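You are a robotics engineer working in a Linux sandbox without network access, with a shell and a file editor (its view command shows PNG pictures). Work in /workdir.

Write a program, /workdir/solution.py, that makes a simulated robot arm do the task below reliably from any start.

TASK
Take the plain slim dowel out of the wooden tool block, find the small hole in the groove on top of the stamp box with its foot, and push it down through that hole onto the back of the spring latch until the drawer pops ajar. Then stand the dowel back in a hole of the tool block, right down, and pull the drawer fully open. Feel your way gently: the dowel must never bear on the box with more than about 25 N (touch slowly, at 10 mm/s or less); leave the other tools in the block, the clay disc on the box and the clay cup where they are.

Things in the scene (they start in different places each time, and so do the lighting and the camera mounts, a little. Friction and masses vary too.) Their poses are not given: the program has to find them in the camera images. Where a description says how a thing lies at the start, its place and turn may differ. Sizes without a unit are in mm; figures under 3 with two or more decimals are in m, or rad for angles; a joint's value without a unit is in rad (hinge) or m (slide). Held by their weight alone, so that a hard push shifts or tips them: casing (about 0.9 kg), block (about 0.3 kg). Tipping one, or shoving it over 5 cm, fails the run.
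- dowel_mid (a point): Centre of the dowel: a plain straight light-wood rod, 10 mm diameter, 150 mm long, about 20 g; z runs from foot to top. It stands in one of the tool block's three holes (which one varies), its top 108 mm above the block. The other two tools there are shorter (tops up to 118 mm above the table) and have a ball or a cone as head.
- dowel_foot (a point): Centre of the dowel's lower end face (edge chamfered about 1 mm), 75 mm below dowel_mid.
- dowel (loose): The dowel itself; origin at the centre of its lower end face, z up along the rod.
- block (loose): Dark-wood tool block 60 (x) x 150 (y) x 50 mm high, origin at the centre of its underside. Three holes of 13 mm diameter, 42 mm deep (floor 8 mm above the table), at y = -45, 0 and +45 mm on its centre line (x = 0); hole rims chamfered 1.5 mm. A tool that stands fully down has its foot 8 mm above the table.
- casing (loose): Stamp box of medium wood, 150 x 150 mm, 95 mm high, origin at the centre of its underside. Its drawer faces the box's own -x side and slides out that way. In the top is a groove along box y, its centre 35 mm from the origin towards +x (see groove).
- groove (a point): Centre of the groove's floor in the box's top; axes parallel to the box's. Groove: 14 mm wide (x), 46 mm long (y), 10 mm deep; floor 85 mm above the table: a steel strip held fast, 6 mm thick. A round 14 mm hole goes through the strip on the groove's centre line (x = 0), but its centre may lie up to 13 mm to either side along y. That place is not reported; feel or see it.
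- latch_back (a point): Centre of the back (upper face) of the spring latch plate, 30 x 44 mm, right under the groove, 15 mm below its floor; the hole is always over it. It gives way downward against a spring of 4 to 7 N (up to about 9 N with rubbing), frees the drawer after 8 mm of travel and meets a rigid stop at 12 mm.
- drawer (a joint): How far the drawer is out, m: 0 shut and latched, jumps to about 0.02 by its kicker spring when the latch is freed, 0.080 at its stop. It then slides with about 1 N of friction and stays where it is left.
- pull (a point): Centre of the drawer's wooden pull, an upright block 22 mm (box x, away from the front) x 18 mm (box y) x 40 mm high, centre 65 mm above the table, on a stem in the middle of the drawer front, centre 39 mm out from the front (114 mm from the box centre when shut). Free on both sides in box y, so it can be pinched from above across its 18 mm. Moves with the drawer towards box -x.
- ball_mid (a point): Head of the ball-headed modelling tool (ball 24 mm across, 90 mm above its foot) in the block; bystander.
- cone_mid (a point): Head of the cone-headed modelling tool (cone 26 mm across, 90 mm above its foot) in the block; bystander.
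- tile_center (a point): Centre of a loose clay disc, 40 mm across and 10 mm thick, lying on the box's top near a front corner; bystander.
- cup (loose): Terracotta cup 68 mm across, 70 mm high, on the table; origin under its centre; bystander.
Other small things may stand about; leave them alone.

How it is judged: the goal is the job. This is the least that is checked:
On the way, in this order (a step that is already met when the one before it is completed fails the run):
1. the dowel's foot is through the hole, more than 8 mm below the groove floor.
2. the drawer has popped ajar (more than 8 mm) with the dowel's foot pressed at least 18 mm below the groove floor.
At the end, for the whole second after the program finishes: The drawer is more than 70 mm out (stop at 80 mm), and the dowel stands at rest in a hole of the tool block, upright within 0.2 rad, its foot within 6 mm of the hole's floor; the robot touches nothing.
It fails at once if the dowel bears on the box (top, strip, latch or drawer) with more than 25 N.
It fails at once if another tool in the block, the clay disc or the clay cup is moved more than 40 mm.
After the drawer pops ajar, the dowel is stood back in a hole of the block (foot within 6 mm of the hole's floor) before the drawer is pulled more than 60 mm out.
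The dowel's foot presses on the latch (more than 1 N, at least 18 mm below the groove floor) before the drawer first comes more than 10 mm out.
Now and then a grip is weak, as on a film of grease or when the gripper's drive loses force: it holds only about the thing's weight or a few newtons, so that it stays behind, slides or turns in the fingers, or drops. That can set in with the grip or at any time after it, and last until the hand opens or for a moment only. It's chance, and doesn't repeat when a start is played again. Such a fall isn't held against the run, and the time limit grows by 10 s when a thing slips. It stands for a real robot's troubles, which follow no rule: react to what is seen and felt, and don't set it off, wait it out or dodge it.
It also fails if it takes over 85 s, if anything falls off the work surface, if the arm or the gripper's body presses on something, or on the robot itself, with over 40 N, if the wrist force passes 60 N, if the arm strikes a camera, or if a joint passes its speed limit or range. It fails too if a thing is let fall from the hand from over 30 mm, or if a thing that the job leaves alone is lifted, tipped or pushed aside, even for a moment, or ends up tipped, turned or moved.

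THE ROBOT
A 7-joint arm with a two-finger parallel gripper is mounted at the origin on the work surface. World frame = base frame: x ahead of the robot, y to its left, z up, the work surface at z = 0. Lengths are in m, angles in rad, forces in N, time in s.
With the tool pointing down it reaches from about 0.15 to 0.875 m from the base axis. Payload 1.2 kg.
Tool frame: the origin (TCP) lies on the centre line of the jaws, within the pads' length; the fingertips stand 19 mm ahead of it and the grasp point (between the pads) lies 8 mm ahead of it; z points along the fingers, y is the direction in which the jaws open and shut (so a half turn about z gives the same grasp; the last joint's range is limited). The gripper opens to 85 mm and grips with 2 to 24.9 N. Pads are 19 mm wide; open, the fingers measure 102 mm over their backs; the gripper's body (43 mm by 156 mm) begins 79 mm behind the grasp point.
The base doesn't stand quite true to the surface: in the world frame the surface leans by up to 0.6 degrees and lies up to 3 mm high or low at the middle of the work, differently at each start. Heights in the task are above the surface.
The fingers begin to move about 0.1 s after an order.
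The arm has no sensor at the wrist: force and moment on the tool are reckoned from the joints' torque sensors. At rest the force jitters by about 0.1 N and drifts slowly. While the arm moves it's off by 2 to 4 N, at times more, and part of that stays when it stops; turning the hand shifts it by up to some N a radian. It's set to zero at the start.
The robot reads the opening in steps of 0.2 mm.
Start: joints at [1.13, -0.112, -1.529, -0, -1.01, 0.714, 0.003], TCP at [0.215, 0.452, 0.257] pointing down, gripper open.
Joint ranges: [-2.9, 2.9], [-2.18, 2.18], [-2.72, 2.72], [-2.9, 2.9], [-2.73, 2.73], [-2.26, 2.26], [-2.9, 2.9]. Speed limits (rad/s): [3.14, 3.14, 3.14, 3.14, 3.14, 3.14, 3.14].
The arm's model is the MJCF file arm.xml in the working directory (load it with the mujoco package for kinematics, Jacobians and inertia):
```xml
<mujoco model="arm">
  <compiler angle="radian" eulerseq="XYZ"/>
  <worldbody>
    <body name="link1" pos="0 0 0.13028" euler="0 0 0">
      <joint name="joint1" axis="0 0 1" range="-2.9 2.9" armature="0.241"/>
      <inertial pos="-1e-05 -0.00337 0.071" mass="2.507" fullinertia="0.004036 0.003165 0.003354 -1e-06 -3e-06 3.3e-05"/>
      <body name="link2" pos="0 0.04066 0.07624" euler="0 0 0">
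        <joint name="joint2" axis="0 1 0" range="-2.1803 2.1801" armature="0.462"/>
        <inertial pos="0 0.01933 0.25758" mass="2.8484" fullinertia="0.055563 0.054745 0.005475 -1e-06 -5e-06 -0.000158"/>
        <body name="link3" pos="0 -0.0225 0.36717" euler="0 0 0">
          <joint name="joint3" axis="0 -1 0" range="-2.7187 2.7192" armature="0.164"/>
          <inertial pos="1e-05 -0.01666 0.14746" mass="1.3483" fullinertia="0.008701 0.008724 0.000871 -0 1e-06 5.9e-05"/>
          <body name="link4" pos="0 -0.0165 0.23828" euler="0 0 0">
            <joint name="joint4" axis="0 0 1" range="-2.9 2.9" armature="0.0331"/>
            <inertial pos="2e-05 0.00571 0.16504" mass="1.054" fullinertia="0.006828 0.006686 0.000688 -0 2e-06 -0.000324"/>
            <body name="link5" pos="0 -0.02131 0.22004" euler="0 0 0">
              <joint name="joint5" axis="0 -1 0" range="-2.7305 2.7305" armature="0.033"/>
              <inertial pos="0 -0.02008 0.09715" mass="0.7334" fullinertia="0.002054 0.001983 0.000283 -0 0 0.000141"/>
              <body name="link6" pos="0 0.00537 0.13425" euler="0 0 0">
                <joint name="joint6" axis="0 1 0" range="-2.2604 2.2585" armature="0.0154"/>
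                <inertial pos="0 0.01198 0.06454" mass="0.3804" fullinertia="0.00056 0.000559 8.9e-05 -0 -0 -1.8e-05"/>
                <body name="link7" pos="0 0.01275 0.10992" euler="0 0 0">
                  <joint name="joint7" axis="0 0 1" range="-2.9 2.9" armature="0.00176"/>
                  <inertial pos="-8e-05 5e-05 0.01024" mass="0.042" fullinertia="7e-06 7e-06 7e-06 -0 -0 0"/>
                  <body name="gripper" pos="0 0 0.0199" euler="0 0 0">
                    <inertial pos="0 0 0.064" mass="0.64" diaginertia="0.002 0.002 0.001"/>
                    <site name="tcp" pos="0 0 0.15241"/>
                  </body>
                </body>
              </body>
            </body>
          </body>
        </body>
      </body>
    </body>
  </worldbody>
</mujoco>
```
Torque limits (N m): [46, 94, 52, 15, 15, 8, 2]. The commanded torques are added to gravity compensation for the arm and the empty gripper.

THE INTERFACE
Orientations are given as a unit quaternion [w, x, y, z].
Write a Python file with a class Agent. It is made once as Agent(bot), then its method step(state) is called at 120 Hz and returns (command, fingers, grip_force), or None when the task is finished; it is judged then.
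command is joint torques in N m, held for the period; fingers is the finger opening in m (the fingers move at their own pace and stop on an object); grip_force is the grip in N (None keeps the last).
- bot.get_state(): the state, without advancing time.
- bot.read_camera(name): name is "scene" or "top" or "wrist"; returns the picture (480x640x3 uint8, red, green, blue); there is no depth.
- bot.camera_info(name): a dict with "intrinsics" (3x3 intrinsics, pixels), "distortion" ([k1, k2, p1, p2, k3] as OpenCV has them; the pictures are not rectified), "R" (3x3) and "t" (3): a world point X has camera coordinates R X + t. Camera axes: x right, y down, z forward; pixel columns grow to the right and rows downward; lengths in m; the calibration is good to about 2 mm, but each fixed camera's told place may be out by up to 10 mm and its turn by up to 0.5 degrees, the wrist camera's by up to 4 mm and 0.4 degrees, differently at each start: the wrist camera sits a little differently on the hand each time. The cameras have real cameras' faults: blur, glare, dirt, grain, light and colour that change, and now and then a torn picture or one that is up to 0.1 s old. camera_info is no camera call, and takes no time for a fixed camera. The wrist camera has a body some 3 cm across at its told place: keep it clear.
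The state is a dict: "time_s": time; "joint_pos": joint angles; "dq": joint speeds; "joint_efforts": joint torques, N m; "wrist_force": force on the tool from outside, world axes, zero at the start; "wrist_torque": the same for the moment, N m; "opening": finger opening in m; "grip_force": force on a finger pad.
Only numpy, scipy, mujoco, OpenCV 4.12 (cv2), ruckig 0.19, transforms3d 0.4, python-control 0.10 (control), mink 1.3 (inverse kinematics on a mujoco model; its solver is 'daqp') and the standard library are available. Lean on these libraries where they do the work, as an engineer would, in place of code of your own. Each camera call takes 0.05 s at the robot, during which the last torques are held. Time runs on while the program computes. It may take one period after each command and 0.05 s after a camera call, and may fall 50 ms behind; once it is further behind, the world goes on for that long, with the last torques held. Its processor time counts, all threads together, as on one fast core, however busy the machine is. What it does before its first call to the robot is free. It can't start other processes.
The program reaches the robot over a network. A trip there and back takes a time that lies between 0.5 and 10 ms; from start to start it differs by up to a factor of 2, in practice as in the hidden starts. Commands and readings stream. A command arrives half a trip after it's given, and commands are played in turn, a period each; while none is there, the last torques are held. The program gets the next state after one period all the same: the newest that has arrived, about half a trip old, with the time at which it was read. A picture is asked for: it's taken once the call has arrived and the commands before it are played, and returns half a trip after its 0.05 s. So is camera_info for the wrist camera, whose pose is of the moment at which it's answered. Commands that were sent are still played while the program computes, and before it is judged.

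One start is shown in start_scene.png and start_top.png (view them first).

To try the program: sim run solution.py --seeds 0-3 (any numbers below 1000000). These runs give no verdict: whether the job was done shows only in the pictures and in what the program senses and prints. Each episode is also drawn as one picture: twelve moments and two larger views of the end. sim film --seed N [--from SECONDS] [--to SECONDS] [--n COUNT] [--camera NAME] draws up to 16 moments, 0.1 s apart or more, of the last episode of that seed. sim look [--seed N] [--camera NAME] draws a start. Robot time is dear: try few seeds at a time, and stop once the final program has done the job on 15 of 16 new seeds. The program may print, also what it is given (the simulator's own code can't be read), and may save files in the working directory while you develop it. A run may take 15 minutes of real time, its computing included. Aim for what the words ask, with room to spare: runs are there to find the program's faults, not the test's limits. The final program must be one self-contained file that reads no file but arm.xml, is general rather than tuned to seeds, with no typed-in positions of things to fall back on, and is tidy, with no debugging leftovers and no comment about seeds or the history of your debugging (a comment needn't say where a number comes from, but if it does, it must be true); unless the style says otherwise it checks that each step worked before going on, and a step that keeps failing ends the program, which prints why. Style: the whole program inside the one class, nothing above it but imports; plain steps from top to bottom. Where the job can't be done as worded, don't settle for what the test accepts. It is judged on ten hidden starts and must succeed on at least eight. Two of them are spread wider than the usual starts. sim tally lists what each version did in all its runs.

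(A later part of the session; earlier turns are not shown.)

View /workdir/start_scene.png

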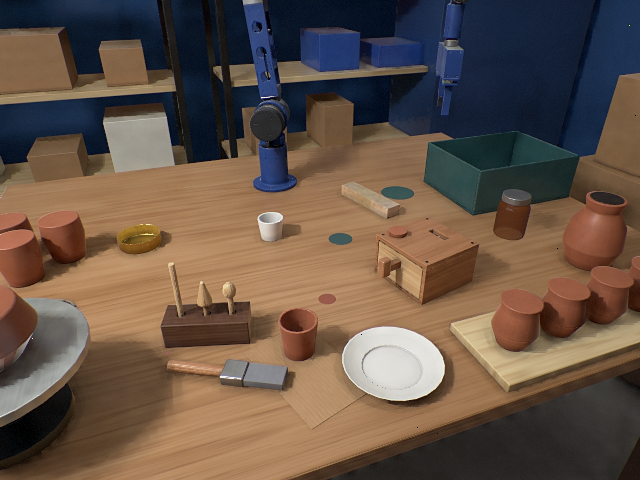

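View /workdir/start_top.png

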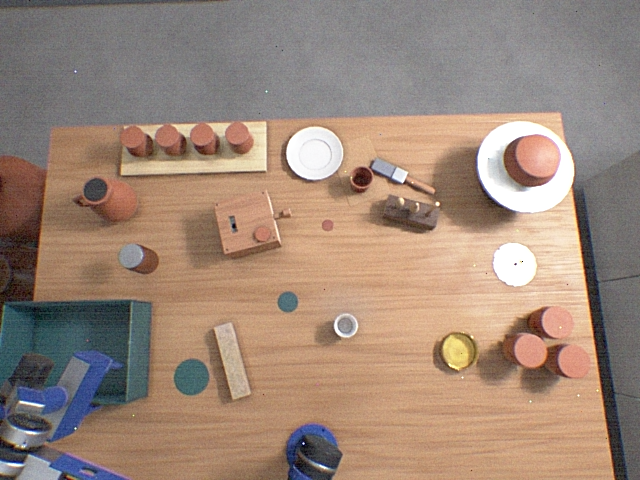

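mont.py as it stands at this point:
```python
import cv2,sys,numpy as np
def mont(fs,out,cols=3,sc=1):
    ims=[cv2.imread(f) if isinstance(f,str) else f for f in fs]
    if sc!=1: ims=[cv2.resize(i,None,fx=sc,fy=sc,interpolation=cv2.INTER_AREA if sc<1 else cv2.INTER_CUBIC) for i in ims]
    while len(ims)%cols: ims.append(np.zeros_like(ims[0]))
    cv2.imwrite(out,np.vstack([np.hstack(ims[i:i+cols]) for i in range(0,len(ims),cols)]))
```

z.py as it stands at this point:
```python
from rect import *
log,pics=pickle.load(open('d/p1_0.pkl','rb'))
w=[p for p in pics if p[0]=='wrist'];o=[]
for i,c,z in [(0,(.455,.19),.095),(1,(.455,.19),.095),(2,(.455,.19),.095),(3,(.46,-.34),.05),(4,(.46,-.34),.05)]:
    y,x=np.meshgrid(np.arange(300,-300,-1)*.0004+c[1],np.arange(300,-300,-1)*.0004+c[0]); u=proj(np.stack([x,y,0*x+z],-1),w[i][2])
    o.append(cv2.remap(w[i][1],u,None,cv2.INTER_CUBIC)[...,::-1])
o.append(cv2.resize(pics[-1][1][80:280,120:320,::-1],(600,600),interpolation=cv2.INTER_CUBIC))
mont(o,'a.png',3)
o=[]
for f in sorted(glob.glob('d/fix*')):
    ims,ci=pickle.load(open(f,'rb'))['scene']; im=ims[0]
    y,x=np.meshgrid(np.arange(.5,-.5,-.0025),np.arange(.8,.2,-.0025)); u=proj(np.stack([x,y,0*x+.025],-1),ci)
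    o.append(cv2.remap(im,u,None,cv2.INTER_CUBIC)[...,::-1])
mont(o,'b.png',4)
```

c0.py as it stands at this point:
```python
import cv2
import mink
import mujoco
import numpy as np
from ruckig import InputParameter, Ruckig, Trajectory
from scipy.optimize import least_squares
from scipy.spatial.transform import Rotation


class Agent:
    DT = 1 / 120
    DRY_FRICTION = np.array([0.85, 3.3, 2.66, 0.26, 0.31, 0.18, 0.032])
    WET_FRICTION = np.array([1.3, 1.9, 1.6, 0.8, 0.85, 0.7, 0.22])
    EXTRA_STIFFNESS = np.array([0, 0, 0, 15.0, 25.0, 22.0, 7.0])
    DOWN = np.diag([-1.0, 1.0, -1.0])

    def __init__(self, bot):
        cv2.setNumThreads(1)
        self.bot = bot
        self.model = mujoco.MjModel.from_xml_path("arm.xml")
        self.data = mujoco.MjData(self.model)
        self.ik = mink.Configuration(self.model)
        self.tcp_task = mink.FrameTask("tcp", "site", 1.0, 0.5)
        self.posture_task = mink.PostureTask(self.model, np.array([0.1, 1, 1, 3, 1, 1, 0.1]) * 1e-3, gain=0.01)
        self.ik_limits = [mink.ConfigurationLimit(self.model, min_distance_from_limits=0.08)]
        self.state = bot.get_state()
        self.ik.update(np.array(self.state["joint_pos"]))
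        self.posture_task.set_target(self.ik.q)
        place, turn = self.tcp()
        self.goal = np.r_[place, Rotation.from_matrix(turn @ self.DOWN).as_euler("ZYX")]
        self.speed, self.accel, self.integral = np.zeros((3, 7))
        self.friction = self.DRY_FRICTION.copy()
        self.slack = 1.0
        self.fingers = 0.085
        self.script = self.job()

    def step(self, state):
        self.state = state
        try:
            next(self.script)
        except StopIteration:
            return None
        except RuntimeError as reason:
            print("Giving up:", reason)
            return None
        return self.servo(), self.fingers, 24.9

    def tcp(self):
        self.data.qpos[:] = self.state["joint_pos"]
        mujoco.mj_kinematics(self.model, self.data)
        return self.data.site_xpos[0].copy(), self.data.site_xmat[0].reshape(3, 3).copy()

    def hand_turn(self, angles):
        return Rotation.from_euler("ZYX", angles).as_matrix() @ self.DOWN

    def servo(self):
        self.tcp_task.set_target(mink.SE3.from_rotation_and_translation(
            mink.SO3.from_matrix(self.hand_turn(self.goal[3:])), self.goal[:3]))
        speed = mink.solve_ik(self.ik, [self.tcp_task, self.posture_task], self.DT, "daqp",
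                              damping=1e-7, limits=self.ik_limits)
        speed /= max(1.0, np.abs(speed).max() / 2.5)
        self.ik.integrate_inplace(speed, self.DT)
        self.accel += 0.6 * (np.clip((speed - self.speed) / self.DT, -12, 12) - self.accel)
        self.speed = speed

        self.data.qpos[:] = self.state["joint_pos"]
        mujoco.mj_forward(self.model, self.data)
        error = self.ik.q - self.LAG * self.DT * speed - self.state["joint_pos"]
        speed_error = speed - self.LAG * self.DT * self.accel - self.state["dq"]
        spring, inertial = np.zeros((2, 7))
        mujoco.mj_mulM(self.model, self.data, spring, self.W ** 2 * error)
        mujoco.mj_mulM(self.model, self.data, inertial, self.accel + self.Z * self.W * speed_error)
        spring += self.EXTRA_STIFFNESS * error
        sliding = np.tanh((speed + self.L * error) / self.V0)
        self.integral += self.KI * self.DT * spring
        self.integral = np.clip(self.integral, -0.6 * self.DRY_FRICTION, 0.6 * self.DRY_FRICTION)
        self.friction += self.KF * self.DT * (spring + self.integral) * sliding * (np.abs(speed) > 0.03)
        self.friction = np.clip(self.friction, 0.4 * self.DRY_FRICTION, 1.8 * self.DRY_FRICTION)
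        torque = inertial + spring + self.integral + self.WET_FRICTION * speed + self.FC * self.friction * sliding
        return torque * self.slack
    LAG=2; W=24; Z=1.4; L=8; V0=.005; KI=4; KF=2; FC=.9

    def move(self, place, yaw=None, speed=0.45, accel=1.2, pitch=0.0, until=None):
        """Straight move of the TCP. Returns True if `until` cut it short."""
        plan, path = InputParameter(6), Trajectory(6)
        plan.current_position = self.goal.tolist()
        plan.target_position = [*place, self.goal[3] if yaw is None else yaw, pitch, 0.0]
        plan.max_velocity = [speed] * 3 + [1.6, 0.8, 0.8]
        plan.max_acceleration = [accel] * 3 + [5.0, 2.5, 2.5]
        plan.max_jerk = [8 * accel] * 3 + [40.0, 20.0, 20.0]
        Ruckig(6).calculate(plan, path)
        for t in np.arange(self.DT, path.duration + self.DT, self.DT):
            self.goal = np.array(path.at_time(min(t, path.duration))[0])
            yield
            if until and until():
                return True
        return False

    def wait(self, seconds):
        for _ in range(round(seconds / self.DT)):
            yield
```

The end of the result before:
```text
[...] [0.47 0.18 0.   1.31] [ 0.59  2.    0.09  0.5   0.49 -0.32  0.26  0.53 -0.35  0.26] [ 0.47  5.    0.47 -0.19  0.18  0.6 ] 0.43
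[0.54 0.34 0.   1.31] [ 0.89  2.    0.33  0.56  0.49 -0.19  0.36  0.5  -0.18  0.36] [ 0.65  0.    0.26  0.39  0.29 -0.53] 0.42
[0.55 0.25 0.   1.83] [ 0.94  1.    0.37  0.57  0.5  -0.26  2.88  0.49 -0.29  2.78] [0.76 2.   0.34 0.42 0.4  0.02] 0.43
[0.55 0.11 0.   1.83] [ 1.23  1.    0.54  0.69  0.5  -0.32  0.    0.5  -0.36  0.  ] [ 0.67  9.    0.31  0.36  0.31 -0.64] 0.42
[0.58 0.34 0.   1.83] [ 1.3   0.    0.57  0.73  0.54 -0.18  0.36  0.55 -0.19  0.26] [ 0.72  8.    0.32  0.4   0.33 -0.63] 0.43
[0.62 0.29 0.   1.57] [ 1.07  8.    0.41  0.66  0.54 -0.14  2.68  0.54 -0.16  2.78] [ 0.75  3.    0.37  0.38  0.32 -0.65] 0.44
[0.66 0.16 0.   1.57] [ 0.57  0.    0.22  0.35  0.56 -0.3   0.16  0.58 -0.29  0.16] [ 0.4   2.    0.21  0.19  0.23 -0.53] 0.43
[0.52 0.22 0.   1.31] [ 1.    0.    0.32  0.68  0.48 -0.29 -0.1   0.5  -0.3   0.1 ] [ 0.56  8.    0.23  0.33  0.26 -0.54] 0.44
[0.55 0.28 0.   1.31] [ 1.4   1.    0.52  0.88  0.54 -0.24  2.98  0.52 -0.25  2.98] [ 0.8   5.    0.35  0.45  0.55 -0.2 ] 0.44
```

```bash
cd /workdir; cat > vis2.txt <<'E'
    SCREWS = np.array([[x, y, 0.095] for x in (-0.066, 0.066) for y in (-0.066, 0.066)])

    def remounted(self, view, mount):
        """A wrist view with the camera shifted (mount[:2]) and turned (mount[2:]) on the hand."""
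        turn = view["told_R"] @ Rotation.from_rotvec(view["hand"] @ mount[2:]).as_matrix().T
        return dict(view, R=turn, t=-turn @ (view["told_eye"] + view["hand"][:, :2] @ mount[:2]))

    def onto(self, view, pixels, height):
        """Where the rays through wrist-camera pixels meet a level plane."""
        lens = view["intrinsics"]
        flat = (pixels - lens[:2, 2]) / np.diag(lens)[:2]
        rays = np.c_[flat, np.ones(len(flat))] @ view["R"]
        eye = self.eye(view)
        return eye + rays * np.reshape((height - eye[2]) / rays[:, 2], (-1, 1))

    def find_screws(self, view, pose, reach):
        """Indices and pixels of the box's corner screws that show near where the pose puts them."""
        cell = 0.0004
        span = np.arange(-reach - 0.006, reach + 0.006, cell)
        seen, pixels = [], []
        for index, screw in enumerate(self.SCREWS):
            points = self.on(pose, screw + self.grid(span, span))
            patch = self.woodiness(self.sample(view, points))
            smooth = cv2.GaussianBlur(patch, (0, 0), 0.0015 / cell)
            ring = [np.roll(smooth, (round(14 * np.cos(a)), round(14 * np.sin(a))), (0, 1)) for a in np.arange(8) * np.pi / 4]
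            spot = (np.min(ring, 0) - smooth)[15:-15, 15:-15]
            i, j = np.add(np.unravel_index(spot.argmax(), spot.shape), 15)
            if spot.max() > 0.10:
                near = np.s_[i - 12:i + 13, j - 12:j + 13]
                weight = np.maximum(smooth[i, j] + 0.6 * spot.max() - smooth[near], 0)
                seen.append(index)
                pixels.append(self.project(view, np.tensordot(weight, points[near], 2) / weight.sum()))
        return seen, np.reshape(pixels, (-1, 2))

    def first_box_pose(self, view, groove):
        """The box's pose from one wrist view of a likely groove, or None if no box is there."""
        floor = [[x, y, 0.095] for x in (-0.004, 0.004) for y in np.linspace(-0.020, 0.020, 6)]
        rim = [[x, y, 0.095] for x in (-0.012, 0.012) for y in np.linspace(-0.022, 0.022, 6)]
        rim += [[x, y, 0.095] for x in (-0.004, 0.0, 0.004) for y in (-0.028, 0.028)]
        for reach, step, turns in ((0.039, 0.003, np.arange(-3, 4) * 0.1), (0.004, 0.001, np.arange(-6, 7) * 0.02)):
            poses = self.poses_near(groove, reach, step, groove[3] + turns)
            outer = self.brightness(view, poses, rim)
            score = outer.mean(1) - outer.std(1) - self.brightness(view, poses, floor).mean(1)
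            groove = poses[score.argmax()]
        options = []
        for yaw in (groove[3], groove[3] + np.pi):
            pose = np.r_[self.on([*groove[:3], yaw], [-0.035, 0, 0]), yaw]
            seen, pixels = self.find_screws(view, pose, 0.010)
            if len(seen) >= 3:
                fit = least_squares(lambda p: (self.project(view, self.on(p, self.SCREWS[seen])) - pixels).ravel(), pose)
                options.append((abs(fit.fun).max(), fit.x))
        misfit, pose = min(options, key=lambda o: o[0], default=(np.inf, None))
        return pose if misfit < 2.5 else None

    def fit_box(self, views, pose):
        """The box's pose and the camera's mounting error that explain the screws in all views."""
        marks = [self.find_screws(view, pose, 0.010) for view in views]

        def misfit(p):
            screws = self.on(p[:4], self.SCREWS + np.outer(self.SCREWS[:, :2] @ p[4:6], [0, 0, 1]))
            errors = [(self.project(self.remounted(view, p[6:]), screws[seen]) - pixels).ravel() / 0.4
                      for view, (seen, pixels) in zip(views, marks)]
            return np.concatenate(errors + [p[4:] / [0.01, 0.01, 0.004, 0.004, 0.004, 0.004, 0.004]])

        fit = least_squares(misfit, np.r_[pose, np.zeros(7)], loss="soft_l1", x_scale=0.01, max_nfev=30)
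        return fit.x[:4], fit.x[6:], 0.4 * fit.fun[:-7]

    def find_hole(self, views, box):
        """The hole's place along the groove: the darkest disc with a lighter strip at both ends."""
        ys = np.arange(-0.014, 0.0141, 0.0002)
        poses = np.c_[self.on(box, np.c_[0 * ys + 0.035, ys, 0 * ys]), 0 * ys + box[3]]
        arcs = np.r_[np.linspace(-0.55, 0.55, 7), np.pi + np.linspace(-0.55, 0.55, 7)]
        score = 0
        for view in views:
            inner, outer = (np.log(self.sample(view, np.array([self.on(p, np.c_[r * np.sin(arcs), r * np.cos(arcs), 0 * arcs + 0.085])
                                                              for p in poses])).mean(-1) + 10) for r in (0.0055, 0.0085))
            ends = (outer - inner).reshape(-1, 2, 7).mean(2)
            score = score + ends.mean(1) + ends.min(1)
        return ys[score.argmax()], score.max() / len(views)

    def fit_block(self, views, pose):
        """Refines the block's pose on its outline. Also returns the share of the outline that agrees."""
        for reach in (0.008, 0.003):
            span = np.arange(-reach - 0.001, reach + 0.0011, 0.00025)
            edges = []
            for view in views:
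                points, normals = self.block_outline(view, pose)
                lines = points[:, None] + normals[:, None] * span[:, None]
                along = np.cross(normals, [0, 0, 1])[:, None]
                colours = np.mean([self.sample(view, self.on(pose, lines + along * d)) for d in (-0.002, 0, 0.002)], 0)
                tone = colours @ np.float32([0.2, 0.8, -0.75])
                rise = tone[:, 8:] - tone[:, :-8]
                found = lines[np.arange(len(lines)), rise.argmax(1) + 4]
                edges.append((view, points, normals, self.project(view, self.on(pose, found))))

            def misfit(p):
                errors = [np.sum((self.on([0, 0, 0, -p[3]], self.onto(view, pixels, p[2] + points[:, 2]) - p[:3])
                                  - points) * normals, 1) for view, points, normals, pixels in edges]
                return np.r_[np.concatenate(errors) / 0.0005, p[2] / 0.008]

            fit = least_squares(misfit, pose, loss="cauchy", x_scale=0.01, max_nfev=20)
            pose = fit.x
        return pose, np.mean(abs(fit.fun) < 2)

    def dowel_slot(self, view, block):
        """The hole whose tool has no head, seen from above, and by how much it stands out."""
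        angles = np.arange(16) * np.pi / 8
        heads = [self.brightness(view, block[None], np.c_[0.0088 * np.cos(angles), y + 0.0088 * np.sin(angles), 0 * angles + 0.095]).mean()
                 for y in self.SLOTS]
        order = np.argsort(heads)
        return self.SLOTS[order[0]], heads[order[1]] - heads[order[0]]

    def settle(self):
        """Waits until the arm stands still."""
        calm = 0
        for _ in range(120):
            yield
            calm = calm + 1 if np.abs(self.state["dq"]).max() < 0.015 else 0
            if calm >= 14:
                return

    def look(self, camera="wrist"):
        """A view made of the median of three pictures, which removes a torn one and much grain."""
        yield from self.settle()
        self.slack = 0.0
        yield
        a, b, c = (self.bot.read_camera(camera) for _ in range(3))
        view = {key: np.array(value, float) for key, value in self.bot.camera_info(camera).items()}
        median = np.maximum(np.minimum(a, b), np.minimum(np.maximum(a, b), c))
        view["picture"] = cv2.GaussianBlur(median.astype(np.float32), (0, 0), 0.6)
        yield
        self.slack = 1.0
        if camera != "wrist":
            return view
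        view["tcp"], view["hand"] = self.tcp()
        view.update(told_R=view["R"], told_eye=self.eye(view))
        return self.remounted(view, self.mount)

    def wrist_yaw(self, yaw, place):
        """Of the two equal grasps at a yaw, the one that turns the last joint least."""
        radial = np.arctan2(place[1], place[0])
        return radial + (yaw - radial + np.pi / 2) % np.pi - np.pi / 2

    def look_from(self, spot, height, yaw):
        """Puts the wrist camera straight above a spot, with the TCP at a height, and looks."""
        offset = self.hand_turn([yaw, 0, 0]) @ self.camera_offset
        yield from self.move([*(spot[:2] - offset[:2]), height], yaw)
        return (yield from self.look())
E
sed -i 's/LAG=2; W=24; Z=1.4; L=8; V0=.005; KI=4; KF=2; FC=.9/LAG=2; W=24; Z=1.3; L=10; V0=.004; KI=4; KF=2; FC=.85/' ctl.txt
cat > job.txt <<'E'

    def job(self):
        self.mount=np.zeros(5)
        place,turn=self.tcp(); self.camera_offset=turn.T@(self.eye(self.bot.camera_info('wrist'))-place)
        V=[(yield from self.look('top')),(yield from self.look('scene'))]
        g=self.dark_bars(V,.095,(.008,.024),.026,.004,2)[0]
        r=[]
        for p in self.dark_bars(V,.035,(.035,.075),.018,.008,14):
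            b=[self.best_block(v,p,.036,.006) for v in V]; r.append((max(b[0][0],0)+max(b[1][0],0),max(b,key=lambda b:b[0])[1]))
        blk=max(r,key=lambda r:r[0])[1]
        yaw=self.wrist_yaw(g[3]+np.pi/2,g)
        v=yield from self.look_from(g,.19,yaw)
        box=self.first_box_pose(v,g); print(box)
        vs=[v]; radial=np.arctan2(g[1],g[0])
        for y in (radial+1.3,radial-1.3):
            vs.append((yield from self.look_from(g if box is None else self.on(box,[.02,0,0]),.19,y)))
        if box is not None:
            box,self.mount,res=self.fit_box(vs,box); vs=[self.remounted(v,self.mount) for v in vs]; print(box,self.mount,res.round(1),[self.find_hole([v],box) for v in vs])
        yield from self.move([*self.goal[:2],.22])
        yaw=self.wrist_yaw(blk[3]+np.pi/2,blk)
        v=yield from self.look_from(blk,.22,yaw)
        s,blk=self.best_block(v,blk,.045,.003); blk,ok=self.fit_block([v],blk); print(s,blk,ok,self.dowel_slot(v,blk))
        slot=self.dowel_slot(v,blk)[0]; hole=self.on(blk,[0,slot,0]); yaw=self.wrist_yaw(blk[3]+np.pi/2,blk)
        yield from self.move([*hole[:2],.21],yaw)
        v2=yield from self.look()
        blk,ok=self.fit_block([v,v2],blk); print(blk,ok); hole=self.on(blk,[0,slot,0]); self.notes.update(blk=blk,box=box,slot=slot,mount=self.mount)
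        self.fingers=.04
        yield from self.move(hole+[0,0,.2]); yield from self.move(hole+[0,0,.115],speed=.15)
        yield from self.look()
        self.fingers=0; yield from self.wait(.8); print(self.state)
        yield from self.look()
        yield from self.move(hole+[0,0,.17],speed=.08)
        yield from self.look()
        yield from self.move(hole+[0,0,.25],speed=.15)
        yield from self.look()
        y=self.find_hole(vs,box)[0]; H=self.on(box,[.035,y,.095]); yaw=self.wrist_yaw(box[3]+np.pi/2,H)
        yield from self.move([*H[:2],.25],yaw)
        yield from self.move(H+[0,0,.107+.012],speed=.15)
        yield from self.look()
        yield from self.move(H+[0,0,.107-.005],speed=.008)
        yield from self.look()
E
cat > dev.txt <<'E'


import pickle,time,os
np.set_printoptions(precision=4,suppress=True,linewidth=200)
Base=Agent
class Agent(Base):
    def __init__(s,bot):
        s.log=[];s.views=[];s.notes={}; super().__init__(bot)
    def look(s,*a,**k):
        v=yield from super().look(*a,**k)
        s.views.append(dict(v,picture=v['picture'].round().astype('u1'),time=s.state['time_s'],opening=s.state['opening'])); return v
    def step(s,st):
        try: r=super().step(st)
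        except Exception:
            import traceback; print(traceback.format_exc()); r=None
        if r is None:
            fn='d/r_%05d.pkl'%(int(time.time()*10+os.getpid())%100000); print(fn,st['time_s'],s.friction)
            for k in ('box','block','mount','hole','slot'):
                if hasattr(s,k): s.notes[k]=getattr(s,k)
            pickle.dump((s.log,s.views,s.notes),open(fn,'wb'))
        else: s.log.append(dict(st,tau=r[0],goal=s.goal.copy(),p=s.data.site_xpos[0].copy(),qr=s.ik.q.copy()))
        return r
E
cat ctl.txt vis.txt vis2.txt job.txt dev.txt > p3.py; sim run p3.py --seeds 0-1
```

```text
seed 0: ran (29.28 s, 0.62 s of it while the program computed)
  peaks (forces smoothed over 0.04 s; joint_speed as a share of its limit): {'wrist_N': 24.29, 'joint_speed': 0.67}
  printed:
    [0.5024 0.1661 0.0013 1.3914]
    [0.5053 0.1648 0.0011 1.3829] [-0.0031 -0.0001 -0.0004 -0.0031  0.0041] [ 0.5  1.4  0.2  1.   0.8  0.9 -0.1 -0.1  0.5 -0.4  0.9  0.3 -0.2 -0.8 -0.4 -0.   0.1 -0.3 -0.7 -0.1 -0.6 -0.2 -1.5 -0.1] [(np.float64(0.00940000000000006), np.float32(1.2027142)), (np.float64(0.009600000000000062), np.float32(1.5994442)), (np.float64(0.010200000000000061), np.float32(1.539233))]
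    0.41486222 [ 0.4594 -0.3538  0.0013 -0.0334] 0.696969696969697 (0.045, np.float32(0.20215225))
    [ 0.4576 -0.3504  0.0151 -0.0318] 0.49230769230769234
    {'time_s': 16.9833, 'joint_pos': array([-0.5861,  0.0608, -1.6147, -0.001 , -0.8896,  0.5768,  1.0194]), 'dq': array([ 0.0422,  0.0001,  0.0033,  0.0005, -0.0002, -0.0026,  0.0007]), 'joint_efforts': array([  4.8051, -13.1488,  10.34  ,   3.1069,  -0.9668,   1.3868,   0.392 ]), 'wrist_force': array([ 0.0308, -9.3626, -0.414 ]), 'wrist_torque': array([-1.6669, -0.0199,  0.4112]), 'grip_force': 24.642051444388926, 'opening': 0.00928}
    d/r_46422.pkl 27.9167 [0.4662 3.4483 2.9065 0.26   0.3409 0.2231 0.0189]
seed 1: ran (27.46 s, 0.68 s of it while the program computed)
  peaks (forces smoothed over 0.04 s; joint_speed as a share of its limit): {'wrist_N': 3.04, 'joint_speed': 0.65}
  printed:
    [ 0.474   0.3237 -0.003   1.8968]
    [ 0.4779  0.3139 -0.0033  1.8871] [-0.001  -0.0047  0.0022  0.0016 -0.0018] [ 7.1 -0.1  3.9  0.1  7.  -1.1  4.2 -1.2 -4.5 -0.3 -5.3 -0.  -2.4  1.  -1.1  0.5 -0.   1.   0.1 -0.2] [(np.float64(-0.004799999999999976), np.float32(0.71536213)), (np.float64(-0.00979999999999999), np.float32(2.2325397)), (np.float64(-0.004799999999999976), np.float32(1.7380325))]
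    0.6970617 [ 0.4266 -0.1715 -0.0013  0.0592] 0.8787878787878788 (-0.045, np.float32(0.48625207))
    [ 0.4259 -0.1715 -0.0004  0.0488] 0.5384615384615384
    {'time_s': 17.6333, 'joint_pos': array([-0.4647, -0.1102, -1.8064,  0.    , -0.9364,  0.5097,  1.047 ]), 'dq': array([ 0.0002, -0.0017,  0.0008, -0.0007,  0.0005,  0.001 ,  0.0004]), 'joint_efforts': array([ -1.6319, -14.4257,  14.4153,  -0.804 ,   2.8393,  -0.9703,   0.3544]), 'wrist_force': array([-3.6026,  4.6874, -0.85  ]), 'wrist_torque': array([0.0842, 0.1013, 0.3834]), 'grip_force': 24.89748626947403, 'opening': 0.00928}
    d/r_46399.pkl 26.0917 [0.4907 3.3492 2.8434 0.26   0.3088 0.2199 0.0153]
seed 0 drawn, picture: /workdir/pics/film_24_0.png
seed 1 drawn, picture: /workdir/pics/film_24_1.png
2 run
```

```bash
cd /workdir; cat > sh.py <<'E'
import pickle,sys,numpy as np,matplotlib; matplotlib.use('Agg'); import matplotlib.pyplot as P
from mont import *
log,views,notes=pickle.load(open(sys.argv[1],'rb'))
A=lambda k:np.array([l[k] for l in log]); t=A('time_s')
t0,t1=(float(sys.argv[2]),float(sys.argv[3])) if len(sys.argv)>2 else (0,999); k=(t>t0)&(t<t1)
f,a=P.subplots(6,1,figsize=(17,11),sharex=True)
a[0].plot(t[k],1e3*(A('p')-A('goal')[:,:3])[k]); a[0].set_ylim(-4,4)
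a[1].plot(t[k],A('wrist_force')[k],lw=.7); a[2].plot(t[k],A('p')[k,2]); a[3].plot(t[k],A('dq')[k],lw=.7); a[3].set_ylim(-.2,.2);a[3].legend('1234567'); a[4].plot(t[k],A('tau')[k],lw=.7); a[5].plot(t[k],A('opening')[k]*1e3,t[k],A('grip_force')[k]); a[5].set_ylim(0,45)
for x in a:x.grid()
P.tight_layout();P.savefig('a.png',dpi=90)
mont([v['picture'][:400,120:560,::-1] for v in views if 'hand' in v and t0<v['time']<t1],'b.png',4)
E
python sh.py d/r_46399.pkl
```

View /workdir/a.png

View /workdir/b.png

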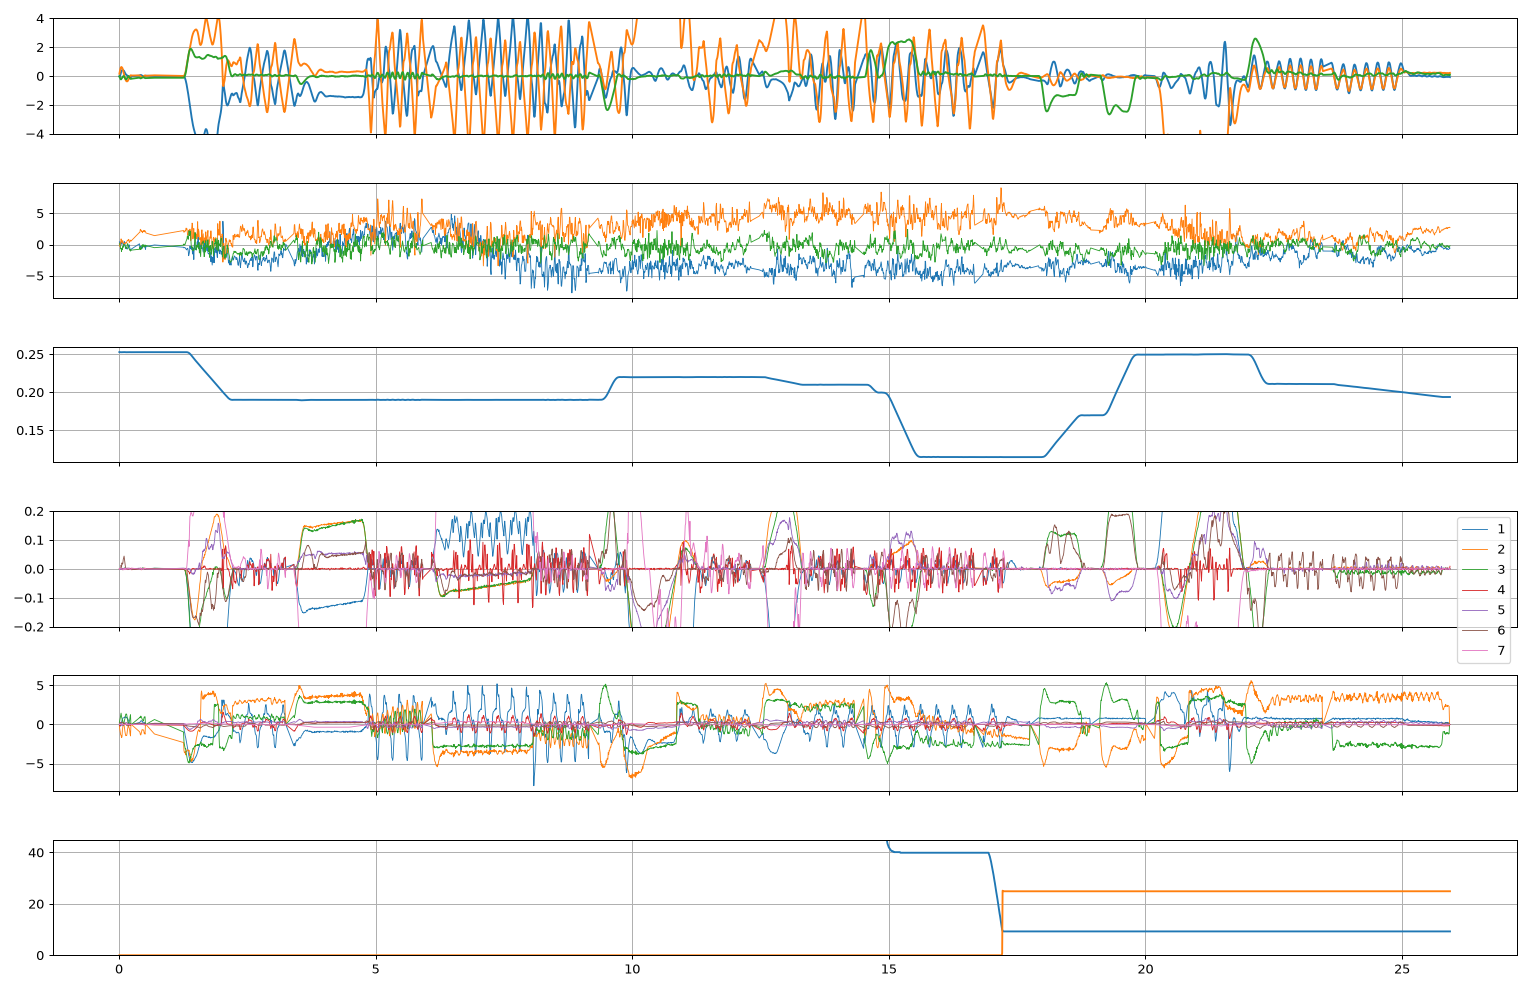

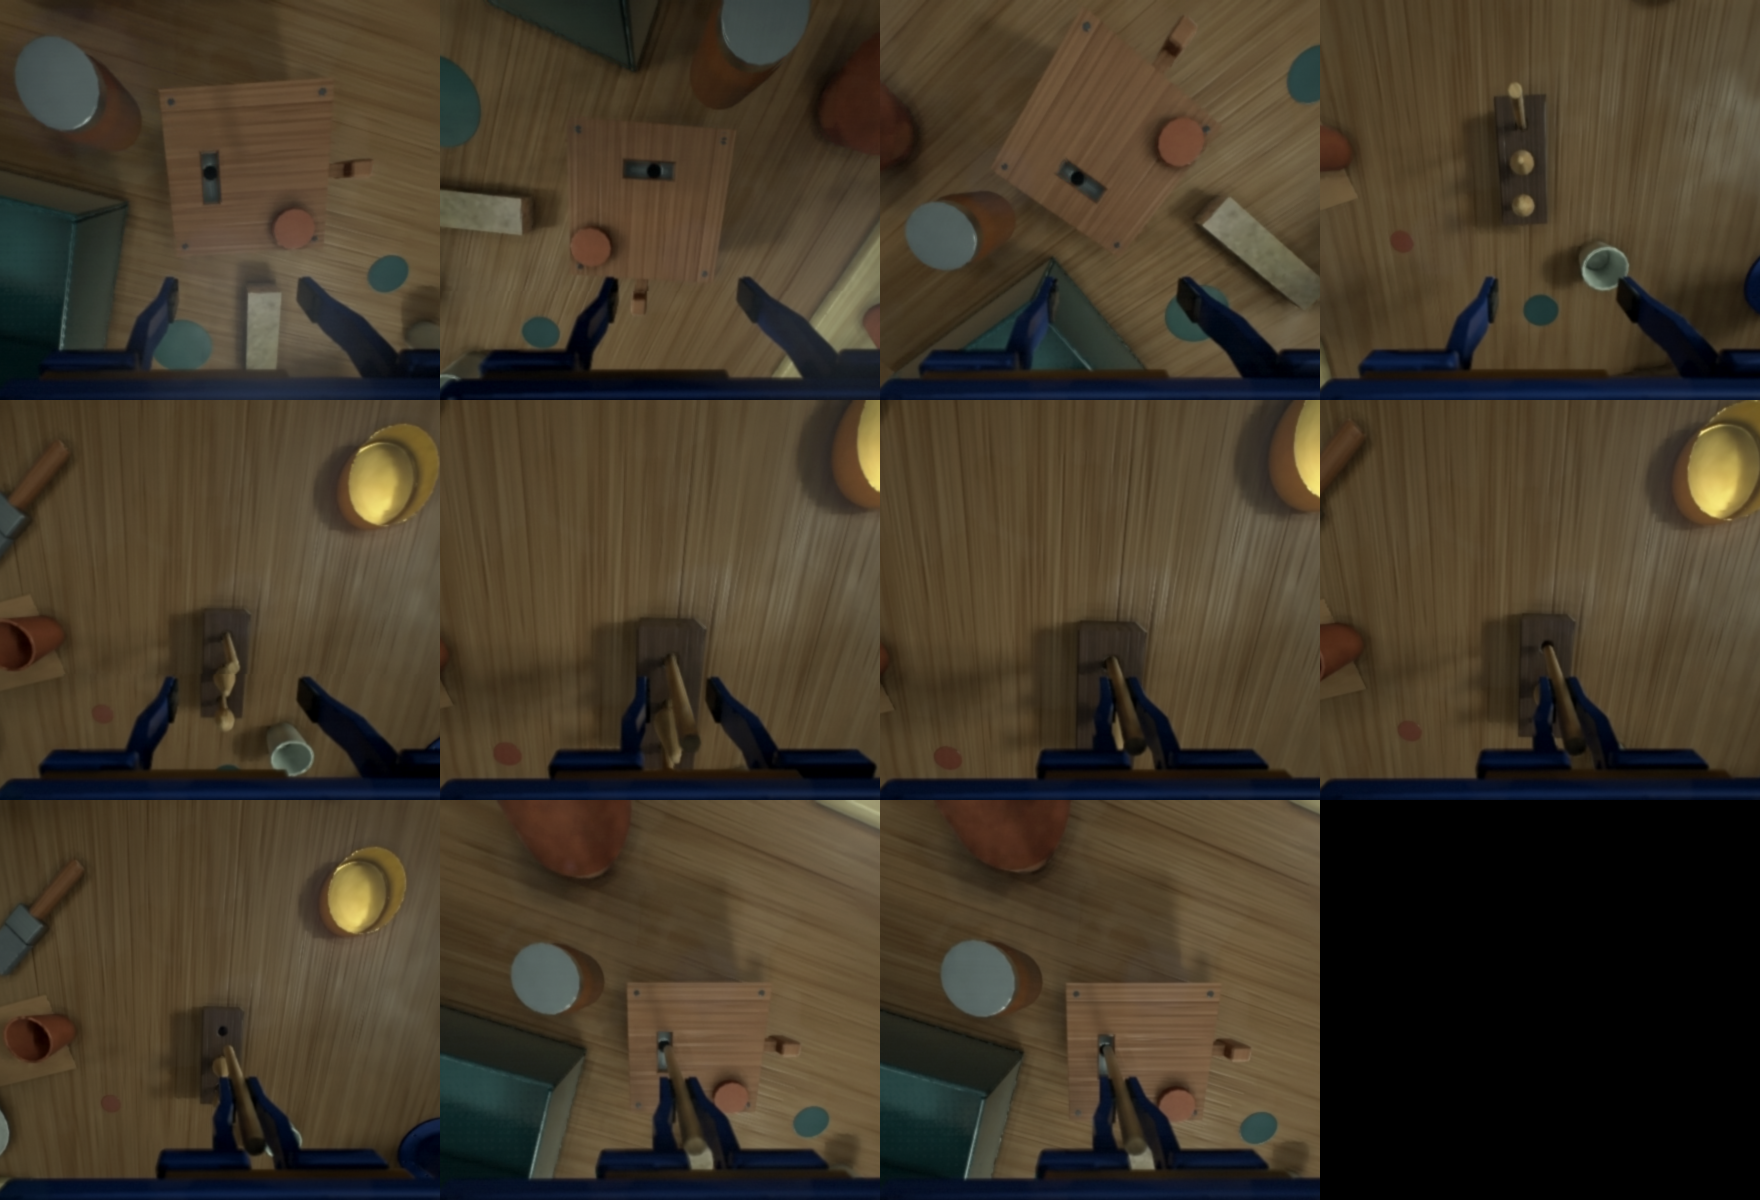

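```bash
cd /workdir; cat > z.py <<'E'
import pickle,sys,numpy as np,matplotlib; matplotlib.use('Agg'); import matplotlib.pyplot as P
log,views,notes=pickle.load(open('d/r_46399.pkl','rb'))
A=lambda k:np.array([l[k] for l in log]); t=A('time_s');q=A('joint_pos');dq=A('dq');tau=A('tau');ef=A('joint_efforts');qr=A('qr')
f,a=P.subplots(3,4,figsize=(20,11))
for c,(j,t0) in enumerate([(0,2.5),(0,5.1),(3,5.1),(5,22.7)]):
    k=(t>t0)&(t<t0+.6)
    a[0,c].plot(t[k],1e3*(q-qr)[k,j],'.-'); a[1,c].plot(t[k],dq[k,j],'.-',t[k],np.gradient(q[:,j],t)[k]); a[2,c].plot(t[k],tau[k,j],'.-',t[k],ef[k,j]-ef[k,j].mean())
for x in a.flat:x.grid()
P.tight_layout();P.savefig('a.png',dpi=85)
E
python z.py
```

View /workdir/a.png

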